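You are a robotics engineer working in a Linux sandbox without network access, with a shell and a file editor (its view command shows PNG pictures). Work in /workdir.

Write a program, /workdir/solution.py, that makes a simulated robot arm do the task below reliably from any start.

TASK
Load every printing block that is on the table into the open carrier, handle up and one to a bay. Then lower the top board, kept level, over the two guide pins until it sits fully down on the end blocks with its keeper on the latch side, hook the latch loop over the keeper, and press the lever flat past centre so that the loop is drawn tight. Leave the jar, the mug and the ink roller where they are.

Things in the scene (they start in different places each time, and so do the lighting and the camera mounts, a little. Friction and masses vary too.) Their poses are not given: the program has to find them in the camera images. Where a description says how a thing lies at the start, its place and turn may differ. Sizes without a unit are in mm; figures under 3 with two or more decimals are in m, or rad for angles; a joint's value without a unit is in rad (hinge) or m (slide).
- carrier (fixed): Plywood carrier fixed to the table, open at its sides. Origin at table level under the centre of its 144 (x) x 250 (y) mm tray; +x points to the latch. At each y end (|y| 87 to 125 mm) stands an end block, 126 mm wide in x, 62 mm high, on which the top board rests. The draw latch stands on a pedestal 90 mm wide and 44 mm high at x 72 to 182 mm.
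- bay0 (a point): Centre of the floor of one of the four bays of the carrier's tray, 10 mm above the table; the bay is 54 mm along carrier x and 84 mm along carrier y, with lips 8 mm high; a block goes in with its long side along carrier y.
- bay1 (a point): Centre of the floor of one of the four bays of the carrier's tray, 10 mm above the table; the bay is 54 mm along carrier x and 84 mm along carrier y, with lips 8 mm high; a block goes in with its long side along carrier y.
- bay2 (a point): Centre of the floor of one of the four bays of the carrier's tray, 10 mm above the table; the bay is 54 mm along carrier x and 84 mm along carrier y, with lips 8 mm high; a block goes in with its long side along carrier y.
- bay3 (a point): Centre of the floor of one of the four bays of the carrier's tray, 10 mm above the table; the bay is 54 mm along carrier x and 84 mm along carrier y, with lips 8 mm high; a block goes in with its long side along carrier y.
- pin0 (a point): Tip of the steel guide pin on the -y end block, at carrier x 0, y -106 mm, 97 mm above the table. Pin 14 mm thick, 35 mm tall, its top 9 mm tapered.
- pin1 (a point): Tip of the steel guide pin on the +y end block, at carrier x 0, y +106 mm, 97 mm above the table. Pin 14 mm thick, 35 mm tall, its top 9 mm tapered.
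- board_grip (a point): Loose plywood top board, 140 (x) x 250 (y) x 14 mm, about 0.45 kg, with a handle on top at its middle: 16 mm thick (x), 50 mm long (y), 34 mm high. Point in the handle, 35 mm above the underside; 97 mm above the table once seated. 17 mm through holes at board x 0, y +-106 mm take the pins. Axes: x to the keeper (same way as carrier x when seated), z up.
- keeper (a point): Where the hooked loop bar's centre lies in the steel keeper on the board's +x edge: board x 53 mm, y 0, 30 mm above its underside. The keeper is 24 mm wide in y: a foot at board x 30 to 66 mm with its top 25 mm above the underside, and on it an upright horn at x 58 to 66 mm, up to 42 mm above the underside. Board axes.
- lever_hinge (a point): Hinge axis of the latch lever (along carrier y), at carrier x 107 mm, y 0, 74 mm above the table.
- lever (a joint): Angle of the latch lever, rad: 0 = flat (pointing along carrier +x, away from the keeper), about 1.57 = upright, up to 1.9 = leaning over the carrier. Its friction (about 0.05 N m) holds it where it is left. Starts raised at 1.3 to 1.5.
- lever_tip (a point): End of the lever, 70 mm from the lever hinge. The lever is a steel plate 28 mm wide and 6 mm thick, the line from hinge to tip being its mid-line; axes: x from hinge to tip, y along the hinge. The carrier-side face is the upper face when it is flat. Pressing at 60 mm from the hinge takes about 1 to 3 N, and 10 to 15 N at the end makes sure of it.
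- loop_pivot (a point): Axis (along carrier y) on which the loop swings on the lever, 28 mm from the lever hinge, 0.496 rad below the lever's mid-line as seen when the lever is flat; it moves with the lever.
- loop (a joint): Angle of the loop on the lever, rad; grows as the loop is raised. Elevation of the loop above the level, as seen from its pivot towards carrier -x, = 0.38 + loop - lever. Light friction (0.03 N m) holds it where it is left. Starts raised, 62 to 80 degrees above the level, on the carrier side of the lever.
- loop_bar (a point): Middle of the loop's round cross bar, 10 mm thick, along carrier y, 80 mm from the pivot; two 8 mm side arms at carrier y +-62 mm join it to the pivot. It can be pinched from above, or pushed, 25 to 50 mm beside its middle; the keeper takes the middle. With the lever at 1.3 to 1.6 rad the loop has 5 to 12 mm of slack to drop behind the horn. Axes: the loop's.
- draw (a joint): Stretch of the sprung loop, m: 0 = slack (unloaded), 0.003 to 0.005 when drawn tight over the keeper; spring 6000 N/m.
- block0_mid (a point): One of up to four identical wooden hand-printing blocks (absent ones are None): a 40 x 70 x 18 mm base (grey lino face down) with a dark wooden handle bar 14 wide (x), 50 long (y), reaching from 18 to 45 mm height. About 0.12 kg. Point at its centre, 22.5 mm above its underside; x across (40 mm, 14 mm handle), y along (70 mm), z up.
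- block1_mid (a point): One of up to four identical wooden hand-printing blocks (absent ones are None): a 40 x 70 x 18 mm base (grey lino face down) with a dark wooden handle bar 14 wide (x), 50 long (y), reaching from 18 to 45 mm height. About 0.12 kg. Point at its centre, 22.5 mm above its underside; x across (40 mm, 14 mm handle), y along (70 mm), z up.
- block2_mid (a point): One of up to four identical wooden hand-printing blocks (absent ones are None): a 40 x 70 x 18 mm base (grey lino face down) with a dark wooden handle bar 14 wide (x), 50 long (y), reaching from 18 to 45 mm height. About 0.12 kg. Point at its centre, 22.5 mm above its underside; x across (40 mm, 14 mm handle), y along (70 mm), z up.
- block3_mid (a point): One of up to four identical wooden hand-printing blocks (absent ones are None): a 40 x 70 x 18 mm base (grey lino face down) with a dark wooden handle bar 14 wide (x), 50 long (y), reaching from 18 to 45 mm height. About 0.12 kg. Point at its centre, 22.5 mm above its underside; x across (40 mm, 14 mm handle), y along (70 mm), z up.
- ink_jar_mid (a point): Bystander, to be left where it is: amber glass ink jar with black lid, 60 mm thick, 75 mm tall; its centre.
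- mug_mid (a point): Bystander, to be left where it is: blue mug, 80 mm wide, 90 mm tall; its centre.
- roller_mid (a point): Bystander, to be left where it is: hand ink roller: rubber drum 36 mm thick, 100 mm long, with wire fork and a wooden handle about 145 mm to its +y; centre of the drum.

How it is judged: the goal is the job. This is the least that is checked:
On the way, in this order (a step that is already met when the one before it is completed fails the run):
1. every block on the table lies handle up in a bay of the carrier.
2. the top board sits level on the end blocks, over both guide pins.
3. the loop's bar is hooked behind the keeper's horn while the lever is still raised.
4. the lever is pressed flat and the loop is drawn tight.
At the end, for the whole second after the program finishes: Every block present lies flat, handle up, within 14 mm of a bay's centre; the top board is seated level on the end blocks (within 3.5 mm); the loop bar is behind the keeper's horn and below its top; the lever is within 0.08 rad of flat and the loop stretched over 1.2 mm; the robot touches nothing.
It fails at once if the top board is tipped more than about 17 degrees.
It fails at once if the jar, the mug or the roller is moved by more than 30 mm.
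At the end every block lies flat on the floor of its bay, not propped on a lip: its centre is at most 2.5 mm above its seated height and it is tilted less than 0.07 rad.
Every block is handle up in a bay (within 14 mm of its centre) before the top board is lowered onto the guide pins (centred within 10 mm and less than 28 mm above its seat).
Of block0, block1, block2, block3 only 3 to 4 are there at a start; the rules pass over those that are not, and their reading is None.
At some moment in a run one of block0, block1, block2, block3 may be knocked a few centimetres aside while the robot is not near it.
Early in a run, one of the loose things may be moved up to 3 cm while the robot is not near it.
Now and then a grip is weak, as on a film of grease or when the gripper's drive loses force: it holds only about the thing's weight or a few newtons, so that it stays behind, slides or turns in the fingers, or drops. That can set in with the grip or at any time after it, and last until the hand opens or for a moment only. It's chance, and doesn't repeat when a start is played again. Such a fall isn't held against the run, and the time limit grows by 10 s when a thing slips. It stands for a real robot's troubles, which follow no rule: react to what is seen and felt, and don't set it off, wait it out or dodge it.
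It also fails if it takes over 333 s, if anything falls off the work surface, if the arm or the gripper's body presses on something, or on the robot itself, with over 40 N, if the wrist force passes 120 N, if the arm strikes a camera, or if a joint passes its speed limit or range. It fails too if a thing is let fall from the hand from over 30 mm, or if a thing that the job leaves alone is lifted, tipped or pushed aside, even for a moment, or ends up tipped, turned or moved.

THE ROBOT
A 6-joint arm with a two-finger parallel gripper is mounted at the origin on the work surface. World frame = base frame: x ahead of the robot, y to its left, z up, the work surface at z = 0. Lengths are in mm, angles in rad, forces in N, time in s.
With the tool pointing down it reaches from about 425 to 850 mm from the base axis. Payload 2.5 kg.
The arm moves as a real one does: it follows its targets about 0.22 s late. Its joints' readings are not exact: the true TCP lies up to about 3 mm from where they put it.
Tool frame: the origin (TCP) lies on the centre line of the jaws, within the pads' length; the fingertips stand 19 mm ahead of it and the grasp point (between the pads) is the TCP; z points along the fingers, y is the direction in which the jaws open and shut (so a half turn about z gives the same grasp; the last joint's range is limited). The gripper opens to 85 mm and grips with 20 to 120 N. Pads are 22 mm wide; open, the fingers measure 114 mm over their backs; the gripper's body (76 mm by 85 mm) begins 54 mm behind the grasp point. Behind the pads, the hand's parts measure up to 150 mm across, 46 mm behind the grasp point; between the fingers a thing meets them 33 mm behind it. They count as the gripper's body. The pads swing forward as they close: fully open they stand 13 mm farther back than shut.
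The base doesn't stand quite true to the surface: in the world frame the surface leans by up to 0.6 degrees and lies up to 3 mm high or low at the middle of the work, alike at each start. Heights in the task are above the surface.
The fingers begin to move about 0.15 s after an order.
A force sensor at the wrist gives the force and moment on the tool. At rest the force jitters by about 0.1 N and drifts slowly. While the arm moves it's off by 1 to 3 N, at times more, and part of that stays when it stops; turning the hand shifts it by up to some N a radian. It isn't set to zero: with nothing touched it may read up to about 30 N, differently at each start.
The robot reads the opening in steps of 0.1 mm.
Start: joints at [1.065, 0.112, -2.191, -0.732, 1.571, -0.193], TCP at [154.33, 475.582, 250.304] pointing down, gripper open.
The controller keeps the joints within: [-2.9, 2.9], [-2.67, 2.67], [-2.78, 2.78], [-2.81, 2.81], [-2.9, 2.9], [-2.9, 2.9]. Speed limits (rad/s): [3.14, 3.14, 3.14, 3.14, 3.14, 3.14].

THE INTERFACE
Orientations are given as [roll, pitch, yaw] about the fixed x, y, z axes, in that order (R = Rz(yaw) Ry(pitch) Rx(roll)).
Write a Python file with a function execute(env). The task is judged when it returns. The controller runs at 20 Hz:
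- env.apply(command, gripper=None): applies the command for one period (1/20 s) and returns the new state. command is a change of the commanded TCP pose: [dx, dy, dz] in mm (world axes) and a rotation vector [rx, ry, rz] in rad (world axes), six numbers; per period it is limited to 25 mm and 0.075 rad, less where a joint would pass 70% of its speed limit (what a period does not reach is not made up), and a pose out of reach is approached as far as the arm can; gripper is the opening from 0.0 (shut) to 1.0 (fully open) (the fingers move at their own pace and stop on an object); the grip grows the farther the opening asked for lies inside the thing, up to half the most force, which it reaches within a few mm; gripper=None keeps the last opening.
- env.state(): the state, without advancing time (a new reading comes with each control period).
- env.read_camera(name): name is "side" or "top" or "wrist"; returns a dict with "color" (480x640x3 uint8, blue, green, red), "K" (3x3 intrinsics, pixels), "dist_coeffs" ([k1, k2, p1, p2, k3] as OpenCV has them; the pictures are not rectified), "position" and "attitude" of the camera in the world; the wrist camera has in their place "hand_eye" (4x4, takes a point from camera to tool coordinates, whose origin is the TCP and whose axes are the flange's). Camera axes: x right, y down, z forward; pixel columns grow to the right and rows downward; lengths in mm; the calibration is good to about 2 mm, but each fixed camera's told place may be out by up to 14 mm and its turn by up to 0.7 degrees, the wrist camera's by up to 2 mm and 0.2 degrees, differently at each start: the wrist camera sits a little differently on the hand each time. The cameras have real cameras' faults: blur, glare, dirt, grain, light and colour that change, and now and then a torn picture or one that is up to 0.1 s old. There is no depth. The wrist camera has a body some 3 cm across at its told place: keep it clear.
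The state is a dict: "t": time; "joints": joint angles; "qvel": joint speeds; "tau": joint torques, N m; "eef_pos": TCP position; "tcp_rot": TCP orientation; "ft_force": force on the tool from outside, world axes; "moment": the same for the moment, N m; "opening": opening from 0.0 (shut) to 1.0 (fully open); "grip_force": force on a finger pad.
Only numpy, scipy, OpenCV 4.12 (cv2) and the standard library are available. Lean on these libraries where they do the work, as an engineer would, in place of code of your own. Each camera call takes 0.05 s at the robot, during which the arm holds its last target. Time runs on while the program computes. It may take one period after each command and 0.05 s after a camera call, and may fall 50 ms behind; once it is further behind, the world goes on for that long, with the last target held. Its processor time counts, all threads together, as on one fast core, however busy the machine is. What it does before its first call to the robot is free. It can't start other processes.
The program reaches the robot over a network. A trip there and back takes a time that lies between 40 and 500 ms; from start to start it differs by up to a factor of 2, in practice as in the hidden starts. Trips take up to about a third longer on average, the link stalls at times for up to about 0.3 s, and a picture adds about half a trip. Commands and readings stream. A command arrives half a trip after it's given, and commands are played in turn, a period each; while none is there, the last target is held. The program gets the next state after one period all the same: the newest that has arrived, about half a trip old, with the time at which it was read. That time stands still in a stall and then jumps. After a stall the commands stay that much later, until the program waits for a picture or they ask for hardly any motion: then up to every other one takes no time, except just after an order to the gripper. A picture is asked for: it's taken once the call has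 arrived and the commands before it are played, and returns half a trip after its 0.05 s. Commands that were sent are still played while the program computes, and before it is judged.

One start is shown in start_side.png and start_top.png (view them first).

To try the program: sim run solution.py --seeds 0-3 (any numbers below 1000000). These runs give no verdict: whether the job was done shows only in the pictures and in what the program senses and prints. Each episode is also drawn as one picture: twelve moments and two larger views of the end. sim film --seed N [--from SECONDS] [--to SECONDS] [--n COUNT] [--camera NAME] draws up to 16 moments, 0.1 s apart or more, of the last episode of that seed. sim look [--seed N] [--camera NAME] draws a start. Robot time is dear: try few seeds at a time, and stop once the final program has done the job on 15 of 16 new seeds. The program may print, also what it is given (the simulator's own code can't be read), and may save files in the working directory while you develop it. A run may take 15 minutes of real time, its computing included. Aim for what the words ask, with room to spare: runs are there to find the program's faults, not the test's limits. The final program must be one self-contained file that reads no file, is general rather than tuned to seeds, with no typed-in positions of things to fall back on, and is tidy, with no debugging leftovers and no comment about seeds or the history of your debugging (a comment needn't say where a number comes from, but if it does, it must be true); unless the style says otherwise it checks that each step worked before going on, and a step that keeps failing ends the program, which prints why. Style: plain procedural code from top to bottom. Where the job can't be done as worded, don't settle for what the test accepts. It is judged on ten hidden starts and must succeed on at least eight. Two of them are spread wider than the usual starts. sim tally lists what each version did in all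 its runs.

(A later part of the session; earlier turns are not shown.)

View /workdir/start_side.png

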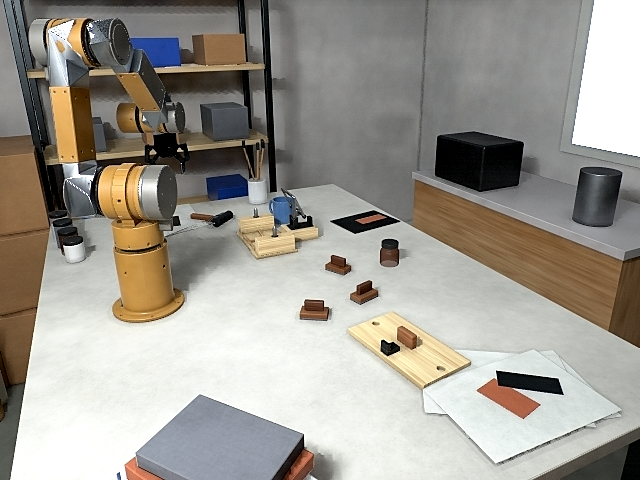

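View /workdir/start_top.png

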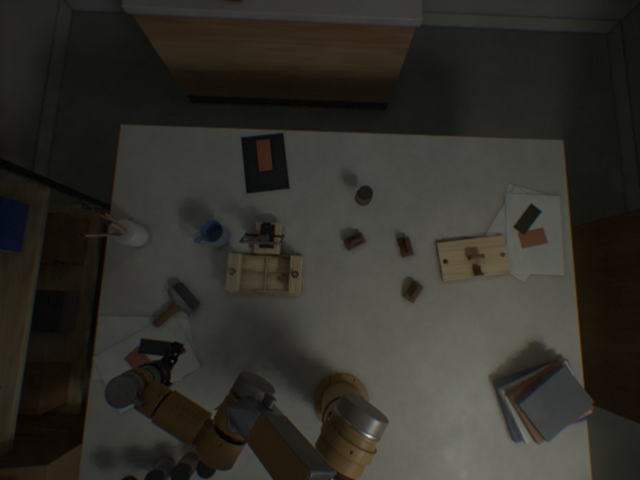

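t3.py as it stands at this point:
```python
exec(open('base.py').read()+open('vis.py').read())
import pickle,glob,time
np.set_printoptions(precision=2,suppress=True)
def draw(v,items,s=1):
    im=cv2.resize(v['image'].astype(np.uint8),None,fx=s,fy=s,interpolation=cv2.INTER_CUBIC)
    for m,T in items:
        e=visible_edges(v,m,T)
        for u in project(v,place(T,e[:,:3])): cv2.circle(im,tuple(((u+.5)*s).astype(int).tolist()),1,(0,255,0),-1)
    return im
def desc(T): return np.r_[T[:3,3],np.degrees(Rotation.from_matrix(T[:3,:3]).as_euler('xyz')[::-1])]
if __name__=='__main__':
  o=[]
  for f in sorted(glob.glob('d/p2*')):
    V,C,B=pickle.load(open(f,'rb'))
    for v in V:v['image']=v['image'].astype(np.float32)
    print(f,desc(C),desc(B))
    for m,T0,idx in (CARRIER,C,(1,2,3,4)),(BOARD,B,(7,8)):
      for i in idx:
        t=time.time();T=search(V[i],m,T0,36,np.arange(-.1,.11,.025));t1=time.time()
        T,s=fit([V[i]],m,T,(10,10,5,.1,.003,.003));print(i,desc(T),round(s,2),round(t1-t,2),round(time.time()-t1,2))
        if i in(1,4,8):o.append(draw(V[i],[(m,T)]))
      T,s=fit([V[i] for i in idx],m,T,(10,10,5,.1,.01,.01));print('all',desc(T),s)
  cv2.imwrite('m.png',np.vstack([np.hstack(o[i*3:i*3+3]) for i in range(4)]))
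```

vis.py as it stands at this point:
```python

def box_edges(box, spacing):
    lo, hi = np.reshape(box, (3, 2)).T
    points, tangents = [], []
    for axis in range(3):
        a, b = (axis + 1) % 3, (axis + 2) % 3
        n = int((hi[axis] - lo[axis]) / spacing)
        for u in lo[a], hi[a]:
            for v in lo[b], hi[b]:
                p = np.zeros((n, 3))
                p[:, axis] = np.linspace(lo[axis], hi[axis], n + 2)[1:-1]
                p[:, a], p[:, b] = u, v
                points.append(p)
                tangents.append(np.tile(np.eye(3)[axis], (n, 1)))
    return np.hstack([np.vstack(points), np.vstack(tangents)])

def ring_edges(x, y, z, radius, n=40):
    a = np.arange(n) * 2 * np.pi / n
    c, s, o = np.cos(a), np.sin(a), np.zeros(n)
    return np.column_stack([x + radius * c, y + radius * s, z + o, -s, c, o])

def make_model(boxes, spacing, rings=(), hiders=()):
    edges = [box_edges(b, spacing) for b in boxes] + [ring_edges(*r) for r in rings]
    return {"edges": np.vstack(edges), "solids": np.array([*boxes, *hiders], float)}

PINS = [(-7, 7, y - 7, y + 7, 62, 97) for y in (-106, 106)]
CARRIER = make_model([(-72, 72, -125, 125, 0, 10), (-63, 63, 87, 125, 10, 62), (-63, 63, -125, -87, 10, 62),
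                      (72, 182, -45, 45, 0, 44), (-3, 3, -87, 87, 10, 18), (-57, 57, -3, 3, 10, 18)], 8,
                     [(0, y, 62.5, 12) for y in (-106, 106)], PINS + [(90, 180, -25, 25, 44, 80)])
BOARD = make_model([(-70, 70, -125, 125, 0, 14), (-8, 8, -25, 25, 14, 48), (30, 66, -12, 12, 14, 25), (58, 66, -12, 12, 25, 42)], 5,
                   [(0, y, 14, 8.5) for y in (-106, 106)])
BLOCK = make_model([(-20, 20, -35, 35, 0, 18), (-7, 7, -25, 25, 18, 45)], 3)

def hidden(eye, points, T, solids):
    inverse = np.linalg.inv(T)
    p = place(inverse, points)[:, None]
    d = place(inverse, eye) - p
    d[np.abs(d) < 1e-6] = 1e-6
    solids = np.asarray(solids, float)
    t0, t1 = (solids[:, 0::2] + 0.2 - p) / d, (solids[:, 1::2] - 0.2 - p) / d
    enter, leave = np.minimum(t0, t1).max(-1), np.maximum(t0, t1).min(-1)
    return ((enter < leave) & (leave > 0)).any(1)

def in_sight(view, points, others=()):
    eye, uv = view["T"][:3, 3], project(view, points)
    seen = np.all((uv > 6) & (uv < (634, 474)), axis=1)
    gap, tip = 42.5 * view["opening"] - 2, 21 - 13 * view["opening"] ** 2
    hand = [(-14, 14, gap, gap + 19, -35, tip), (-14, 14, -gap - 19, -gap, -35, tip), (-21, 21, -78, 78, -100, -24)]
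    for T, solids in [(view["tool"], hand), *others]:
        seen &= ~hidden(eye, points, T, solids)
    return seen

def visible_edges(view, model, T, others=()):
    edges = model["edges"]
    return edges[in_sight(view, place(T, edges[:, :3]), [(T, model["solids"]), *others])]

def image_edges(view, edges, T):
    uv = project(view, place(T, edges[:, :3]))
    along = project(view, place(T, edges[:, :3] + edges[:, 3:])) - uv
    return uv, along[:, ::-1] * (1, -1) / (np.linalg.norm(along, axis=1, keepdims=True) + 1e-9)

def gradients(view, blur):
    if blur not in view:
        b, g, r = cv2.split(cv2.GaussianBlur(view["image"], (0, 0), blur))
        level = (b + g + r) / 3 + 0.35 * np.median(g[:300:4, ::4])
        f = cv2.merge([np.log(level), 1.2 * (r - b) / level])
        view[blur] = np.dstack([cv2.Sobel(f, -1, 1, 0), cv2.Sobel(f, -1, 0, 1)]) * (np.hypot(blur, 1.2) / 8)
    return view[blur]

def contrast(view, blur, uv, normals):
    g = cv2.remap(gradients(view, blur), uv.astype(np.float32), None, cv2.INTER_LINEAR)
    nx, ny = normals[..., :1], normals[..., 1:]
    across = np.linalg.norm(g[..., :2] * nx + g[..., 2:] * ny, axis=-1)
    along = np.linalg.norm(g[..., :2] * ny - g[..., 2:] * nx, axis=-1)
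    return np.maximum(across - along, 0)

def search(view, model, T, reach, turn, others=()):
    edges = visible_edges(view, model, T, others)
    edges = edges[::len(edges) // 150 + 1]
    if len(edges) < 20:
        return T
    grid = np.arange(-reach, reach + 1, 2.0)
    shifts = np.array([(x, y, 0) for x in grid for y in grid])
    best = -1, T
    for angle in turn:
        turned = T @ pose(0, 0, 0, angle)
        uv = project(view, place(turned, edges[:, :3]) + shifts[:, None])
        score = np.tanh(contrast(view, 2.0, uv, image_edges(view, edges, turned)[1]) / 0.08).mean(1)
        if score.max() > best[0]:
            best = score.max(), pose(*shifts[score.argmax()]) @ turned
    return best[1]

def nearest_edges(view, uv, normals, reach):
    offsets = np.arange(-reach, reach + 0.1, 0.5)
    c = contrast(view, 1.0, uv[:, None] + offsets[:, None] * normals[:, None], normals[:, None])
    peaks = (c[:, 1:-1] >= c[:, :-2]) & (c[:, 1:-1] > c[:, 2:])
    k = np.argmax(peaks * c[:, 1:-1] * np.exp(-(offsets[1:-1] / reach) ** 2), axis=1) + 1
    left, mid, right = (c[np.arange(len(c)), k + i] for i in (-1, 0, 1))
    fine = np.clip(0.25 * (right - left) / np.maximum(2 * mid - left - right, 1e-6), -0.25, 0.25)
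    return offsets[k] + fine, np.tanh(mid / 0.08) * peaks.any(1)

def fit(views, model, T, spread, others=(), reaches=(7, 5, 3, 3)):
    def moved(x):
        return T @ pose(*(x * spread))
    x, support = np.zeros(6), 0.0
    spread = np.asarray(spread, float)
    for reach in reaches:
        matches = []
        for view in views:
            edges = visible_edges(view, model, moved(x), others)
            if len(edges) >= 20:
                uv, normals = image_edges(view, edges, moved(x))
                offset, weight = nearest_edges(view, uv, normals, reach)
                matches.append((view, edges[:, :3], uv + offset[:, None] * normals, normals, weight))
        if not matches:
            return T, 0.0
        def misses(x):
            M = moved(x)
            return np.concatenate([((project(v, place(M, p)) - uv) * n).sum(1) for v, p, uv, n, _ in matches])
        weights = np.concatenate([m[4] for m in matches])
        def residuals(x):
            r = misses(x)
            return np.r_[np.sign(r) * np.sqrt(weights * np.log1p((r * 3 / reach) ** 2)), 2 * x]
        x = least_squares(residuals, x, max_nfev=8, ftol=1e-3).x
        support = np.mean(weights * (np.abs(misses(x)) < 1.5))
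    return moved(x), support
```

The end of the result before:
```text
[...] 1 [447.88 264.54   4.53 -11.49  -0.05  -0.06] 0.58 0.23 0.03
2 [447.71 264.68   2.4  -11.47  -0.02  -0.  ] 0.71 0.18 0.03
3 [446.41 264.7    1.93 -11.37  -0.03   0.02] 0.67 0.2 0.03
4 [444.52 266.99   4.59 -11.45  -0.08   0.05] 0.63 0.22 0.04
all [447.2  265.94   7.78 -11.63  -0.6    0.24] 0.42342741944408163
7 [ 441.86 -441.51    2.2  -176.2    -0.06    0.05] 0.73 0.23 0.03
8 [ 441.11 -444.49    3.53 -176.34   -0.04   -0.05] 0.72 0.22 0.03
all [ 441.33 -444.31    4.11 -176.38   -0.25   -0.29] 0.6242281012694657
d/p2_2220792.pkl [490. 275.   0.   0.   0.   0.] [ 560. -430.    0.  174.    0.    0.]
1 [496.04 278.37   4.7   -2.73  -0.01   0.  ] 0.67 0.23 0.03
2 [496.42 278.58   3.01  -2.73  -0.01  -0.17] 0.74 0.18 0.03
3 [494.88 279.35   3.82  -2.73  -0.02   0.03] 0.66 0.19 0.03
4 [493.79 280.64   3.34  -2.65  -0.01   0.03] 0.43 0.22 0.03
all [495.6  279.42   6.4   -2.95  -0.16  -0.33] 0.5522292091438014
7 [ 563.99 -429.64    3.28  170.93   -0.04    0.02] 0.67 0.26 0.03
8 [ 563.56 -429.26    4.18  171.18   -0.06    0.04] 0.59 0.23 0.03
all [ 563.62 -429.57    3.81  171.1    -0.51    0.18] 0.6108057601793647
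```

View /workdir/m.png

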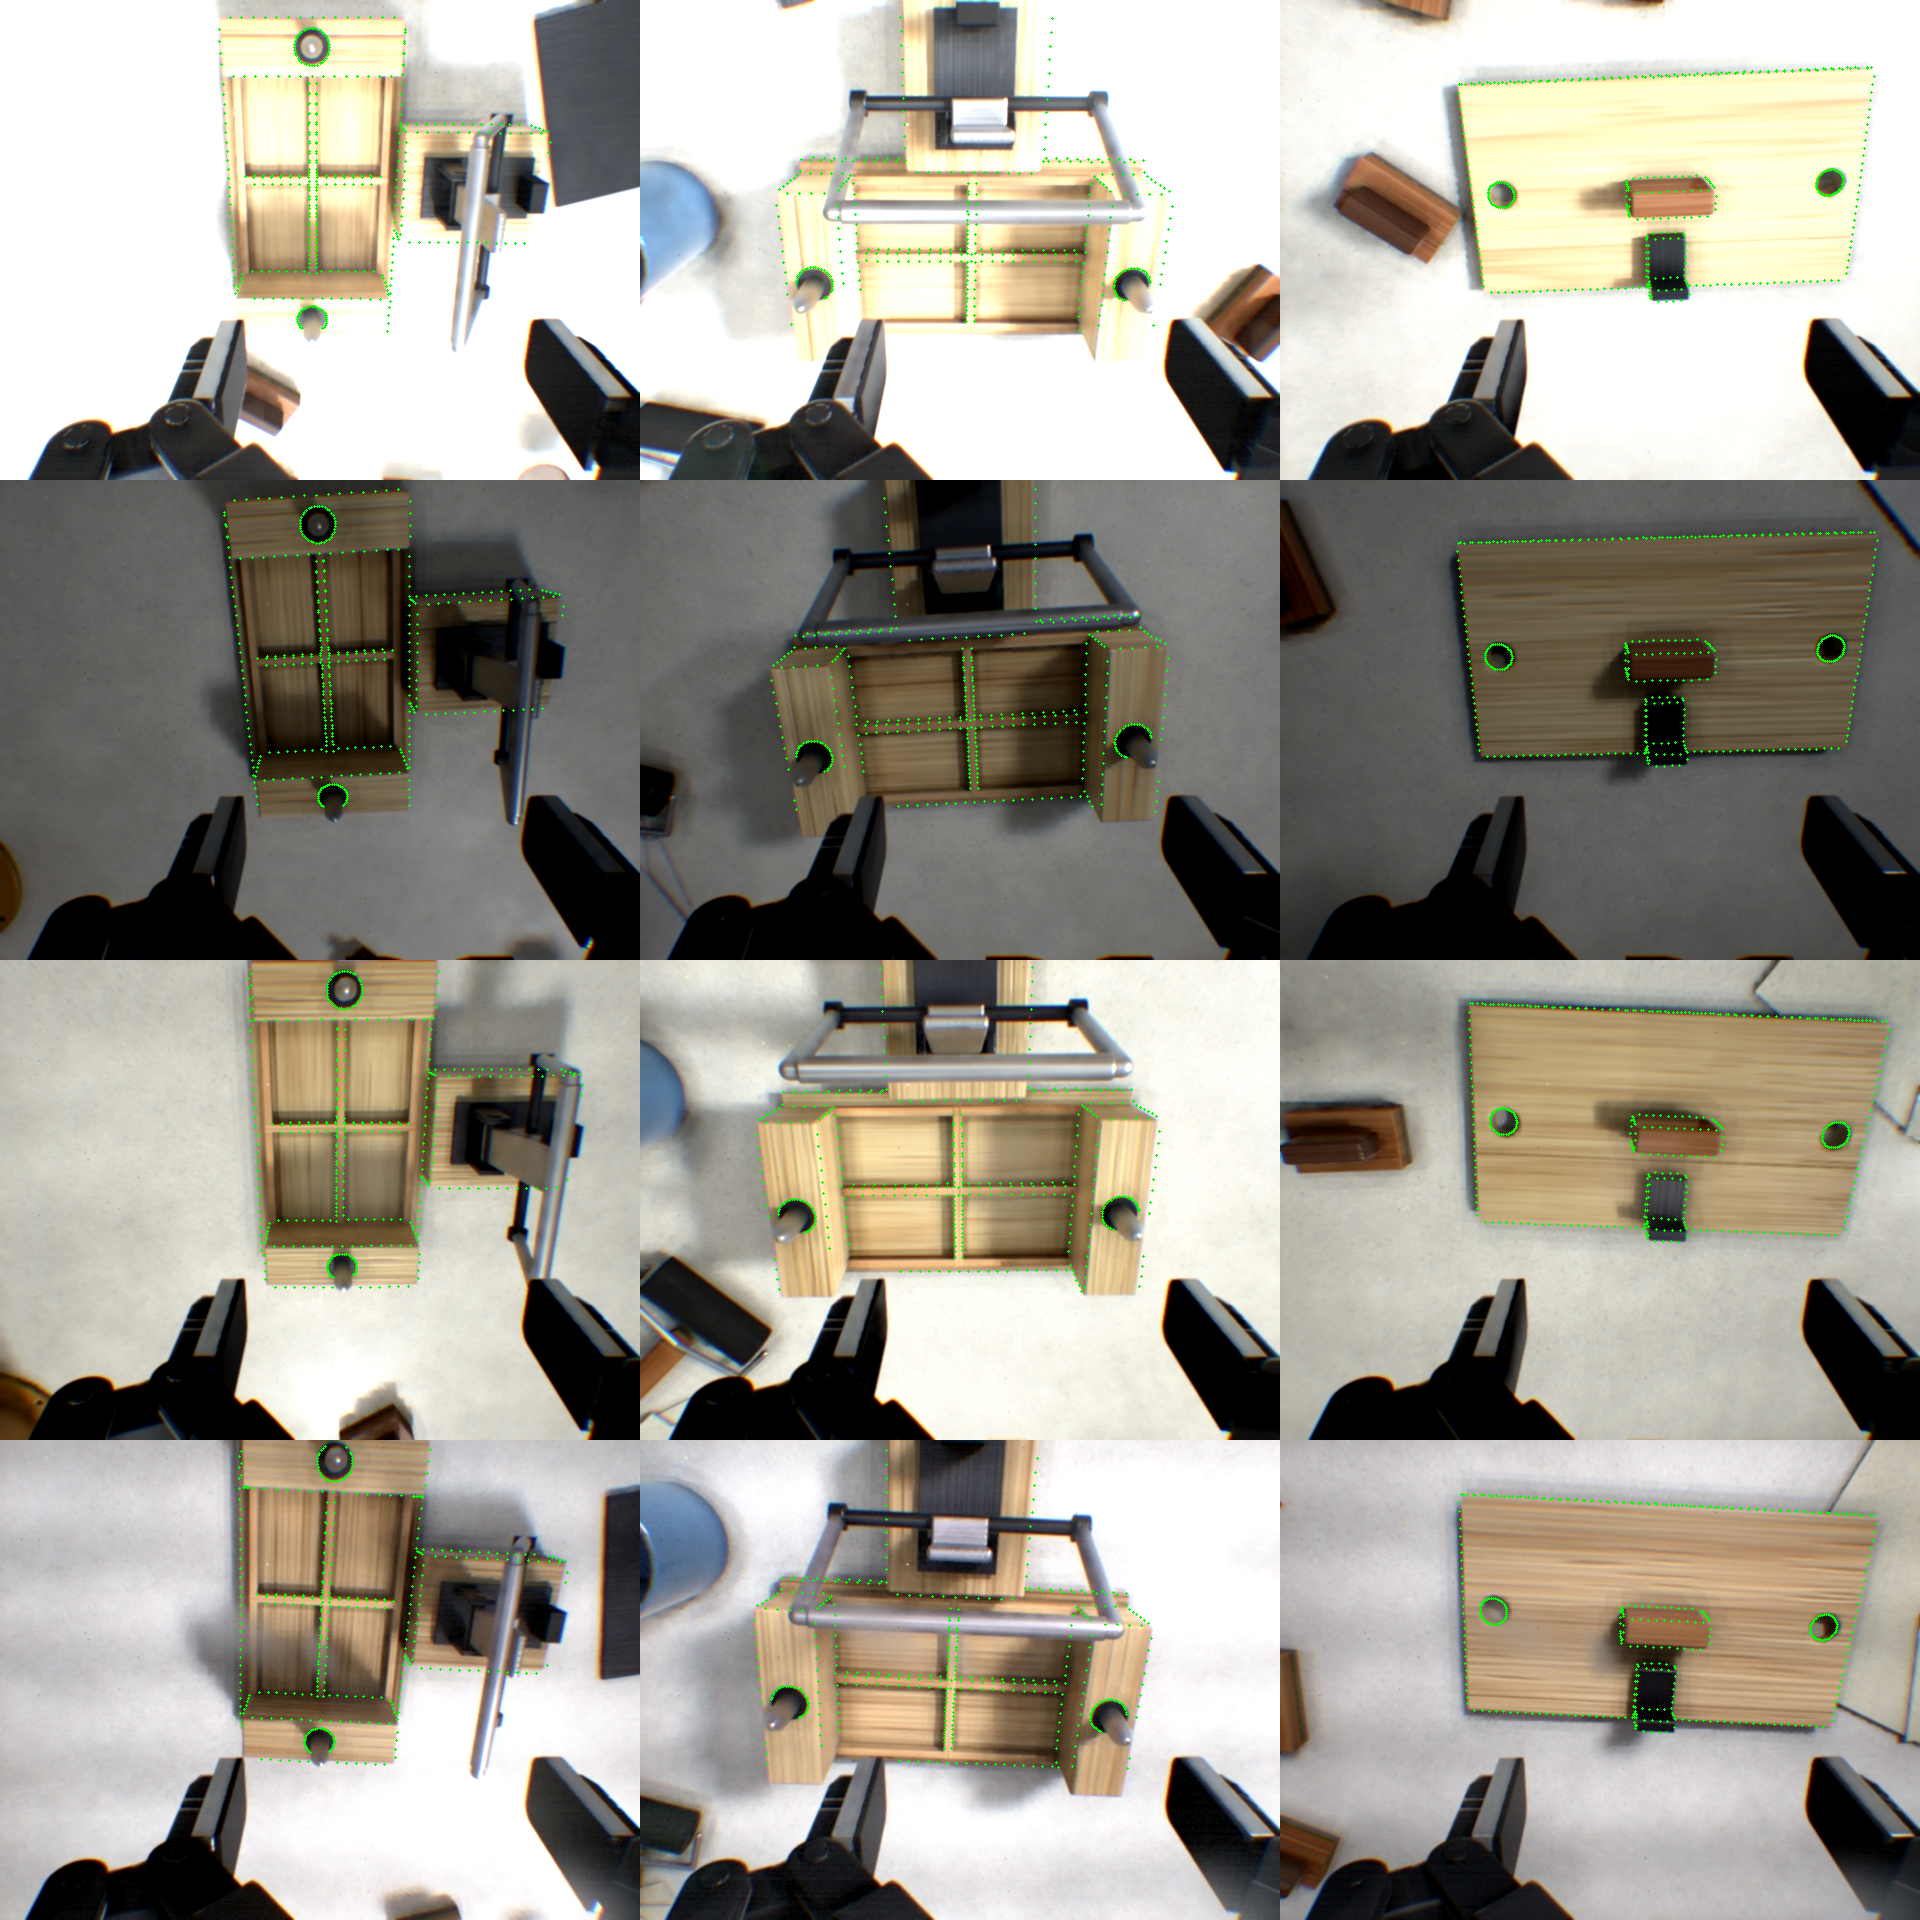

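```bash
cd /workdir; cat > t4.py <<'E'
from t3 import *
f=sorted(glob.glob('d/p2*'))[2]
V,C,B=pickle.load(open(f,'rb'))
for v in V:v['image']=v['image'].astype(np.float32)
o=[]
for i,(u0,v0) in (2,(220,60)),(4,(110,20)):
    T=search(V[i],CARRIER,C,36,np.arange(-.1,.11,.025));T,s=fit([V[i]],CARRIER,T,(10,10,5,.1,.003,.003))
    o.append(draw(V[i],[(CARRIER,T)],3)[v0*3:v0*3+1200,u0*3:u0*3+1000])
cv2.imwrite('m.png',np.hstack(o))
E
python3 t4.py
```

View /workdir/m.png

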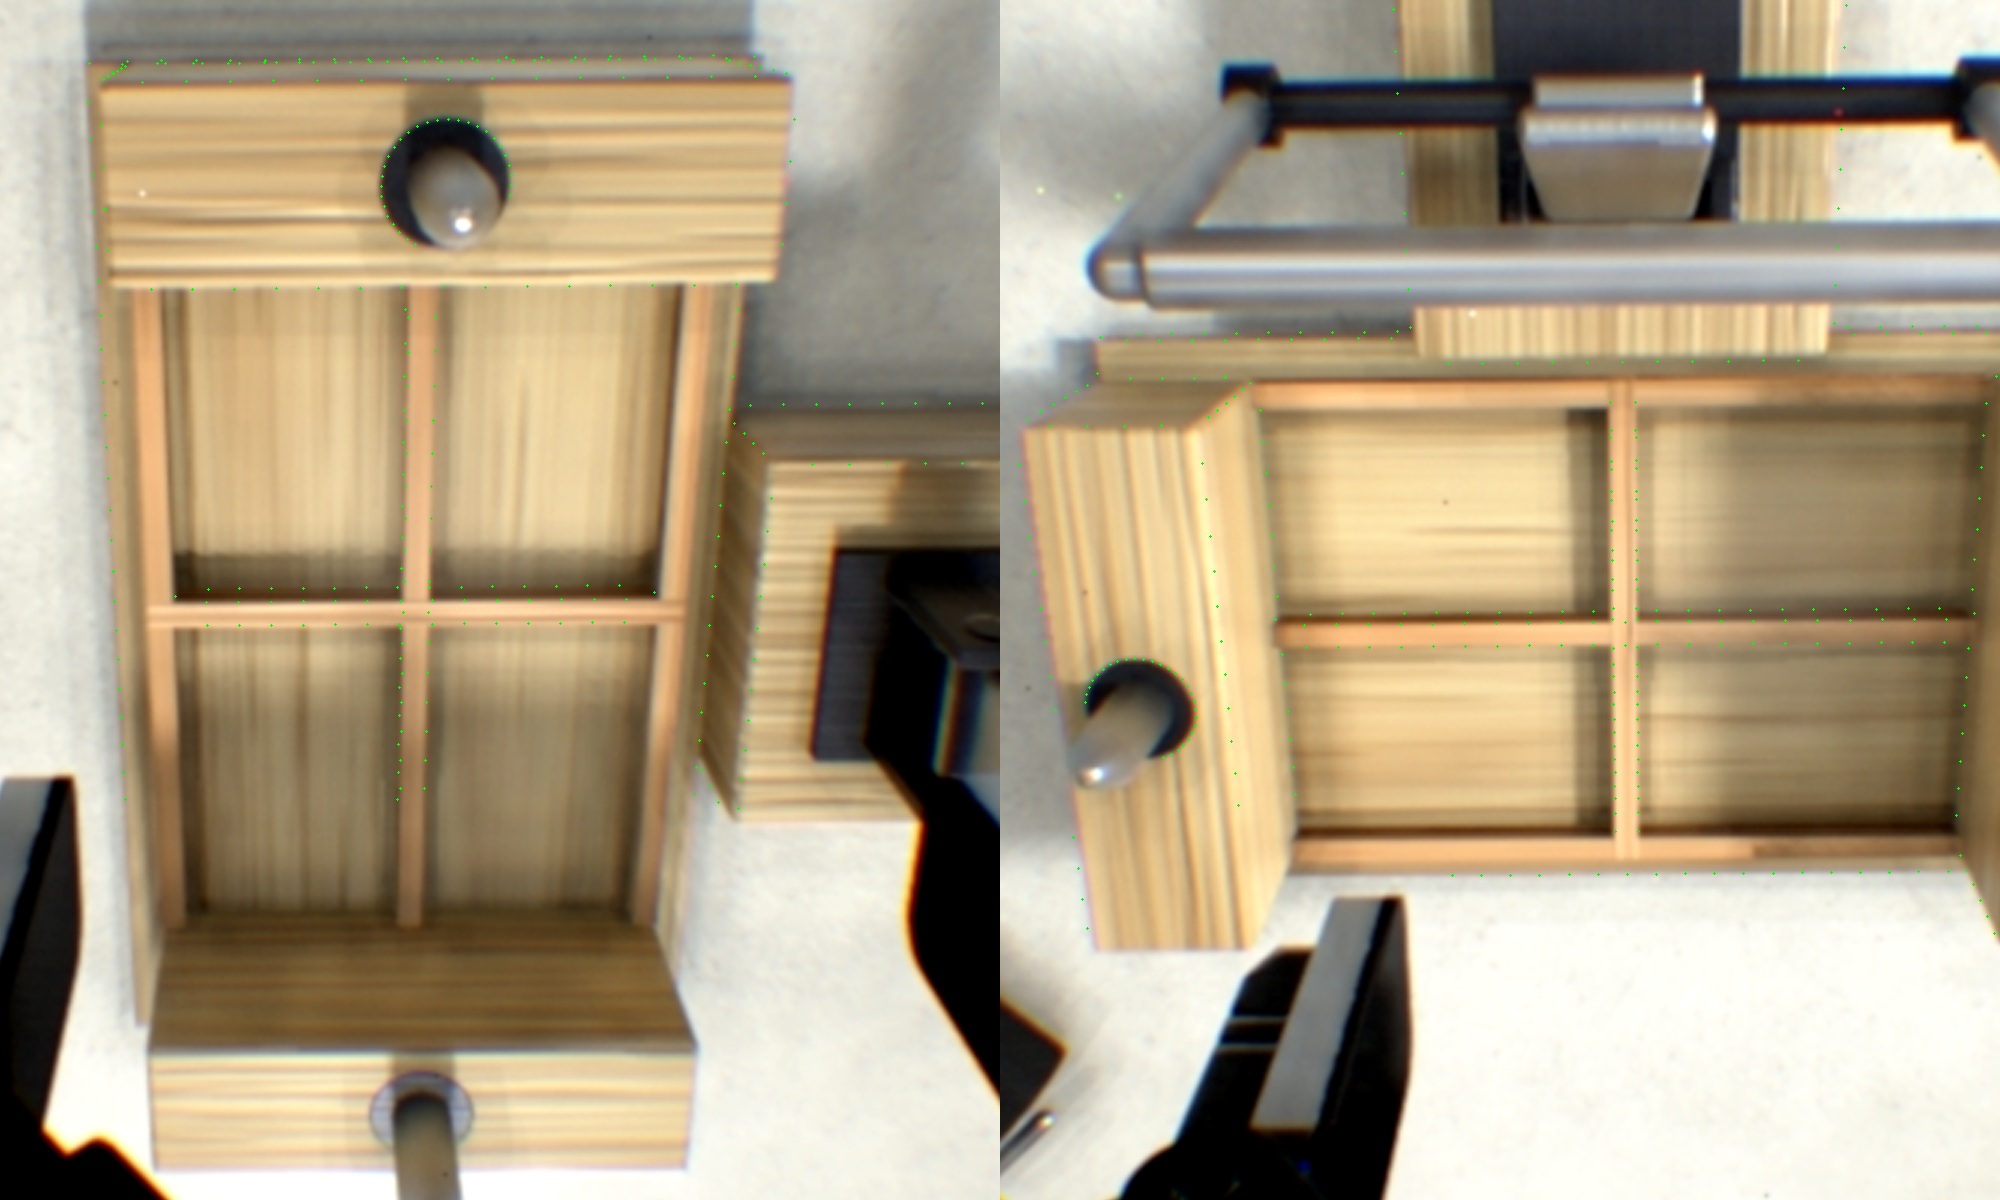

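```bash
cd /workdir; python3 - <<'E'
s=open('vis.py').read()
s=s.replace("hand = [(-14, 14, gap, gap + 19, -35, tip), (-14, 14, -gap - 19, -gap, -35, tip), (-21, 21, -78, 78, -100, -24)]",
"hand = [(-13, 13, gap, gap + 17, -35, tip), (-13, 13, -gap - 17, -gap, -35, tip),\n            (-20, 20, gap - 8, 78, -100, tip - 45), (-20, 20, -78, 8 - gap, -100, tip - 45)]")
open('vis.py','w').write(s)
E
cat > t4.py <<'E'
from t3 import *
for f in sorted(glob.glob('d/p2*')):
    V,C,B=pickle.load(open(f,'rb'))
    for v in V:v['image']=v['image'].astype(np.float32)
    print(f)
    for m,T0,idx in (CARRIER,C,(1,2,3,4)),(BOARD,B,(7,8)):
      for i in idx:
        T=search(V[i],m,T0,36,np.arange(-.1,.11,.025))
        for k in range(2):T,s=fit([V[i]],m,T,(10,10,10,.1,.03,.03))
        print(i,desc(T@pose(0,0,62 if m is CARRIER else 14)),round(s,2))
E
python3 t4.py
```

```text
d/p2_2220534.pkl
1 [533.95 253.09  67.38  -6.11  -0.04  -0.24] 0.64
2 [534.23 253.4   65.26  -6.16  -0.02  -0.19] 0.58
3 [532.71 251.64  66.28  -6.1   -0.07   1.15] 0.64
4 [532.14 255.47  67.33  -6.28  -0.93   0.55] 0.52
7 [ 475.23 -277.23   21.35 -171.7    -0.53    1.09] 0.66
8 [ 472.35 -278.13   17.11 -171.77   -1.54   -0.17] 0.69
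d/p2_2220775.pkl
1 [386.82 275.05  66.75   9.36   0.02  -0.38] 0.73
2 [386.74 275.07  64.77   9.27  -0.36  -0.14] 0.67
3 [385.3  273.82  66.21   9.57  -0.09   0.59] 0.67
4 [384.54 275.57  65.78   9.17  -1.05   0.55] 0.69
7 [ 398.71 -400.58   18.24 -166.49   -0.06   -0.04] 0.77
8 [ 397.87 -400.19   16.62 -166.58   -0.99   -0.25] 0.76
d/p2_2220781.pkl
1 [447.59 265.1   66.11 -11.48  -0.49  -0.95] 0.64
2 [447.56 264.78  65.07 -11.5   -0.14  -0.03] 0.68
3 [445.96 263.52  66.59 -11.24  -0.05   2.81] 0.66
4 [443.92 266.34  66.57 -11.74  -0.64   0.94] 0.61
7 [ 441.94 -441.46   16.54 -176.19   -0.63    0.37] 0.73
8 [ 441.13 -444.66   17.56 -176.37   -0.11   -0.34] 0.72
d/p2_2220792.pkl
1 [496.   278.63  66.89  -2.74  -0.07  -0.33] 0.67
2 [496.37 279.55  66.65  -2.78   0.2   -1.14] 0.7
3 [494.1  277.53  67.59  -2.38  -0.49   2.56] 0.71
4 [493.75 279.46  67.24  -3.11  -0.94   1.08] 0.51
7 [ 564.11 -429.63   17.38  170.99   -0.67    0.16] 0.65
8 [ 563.68 -429.05   17.76  171.23   -0.79    0.45] 0.6
```

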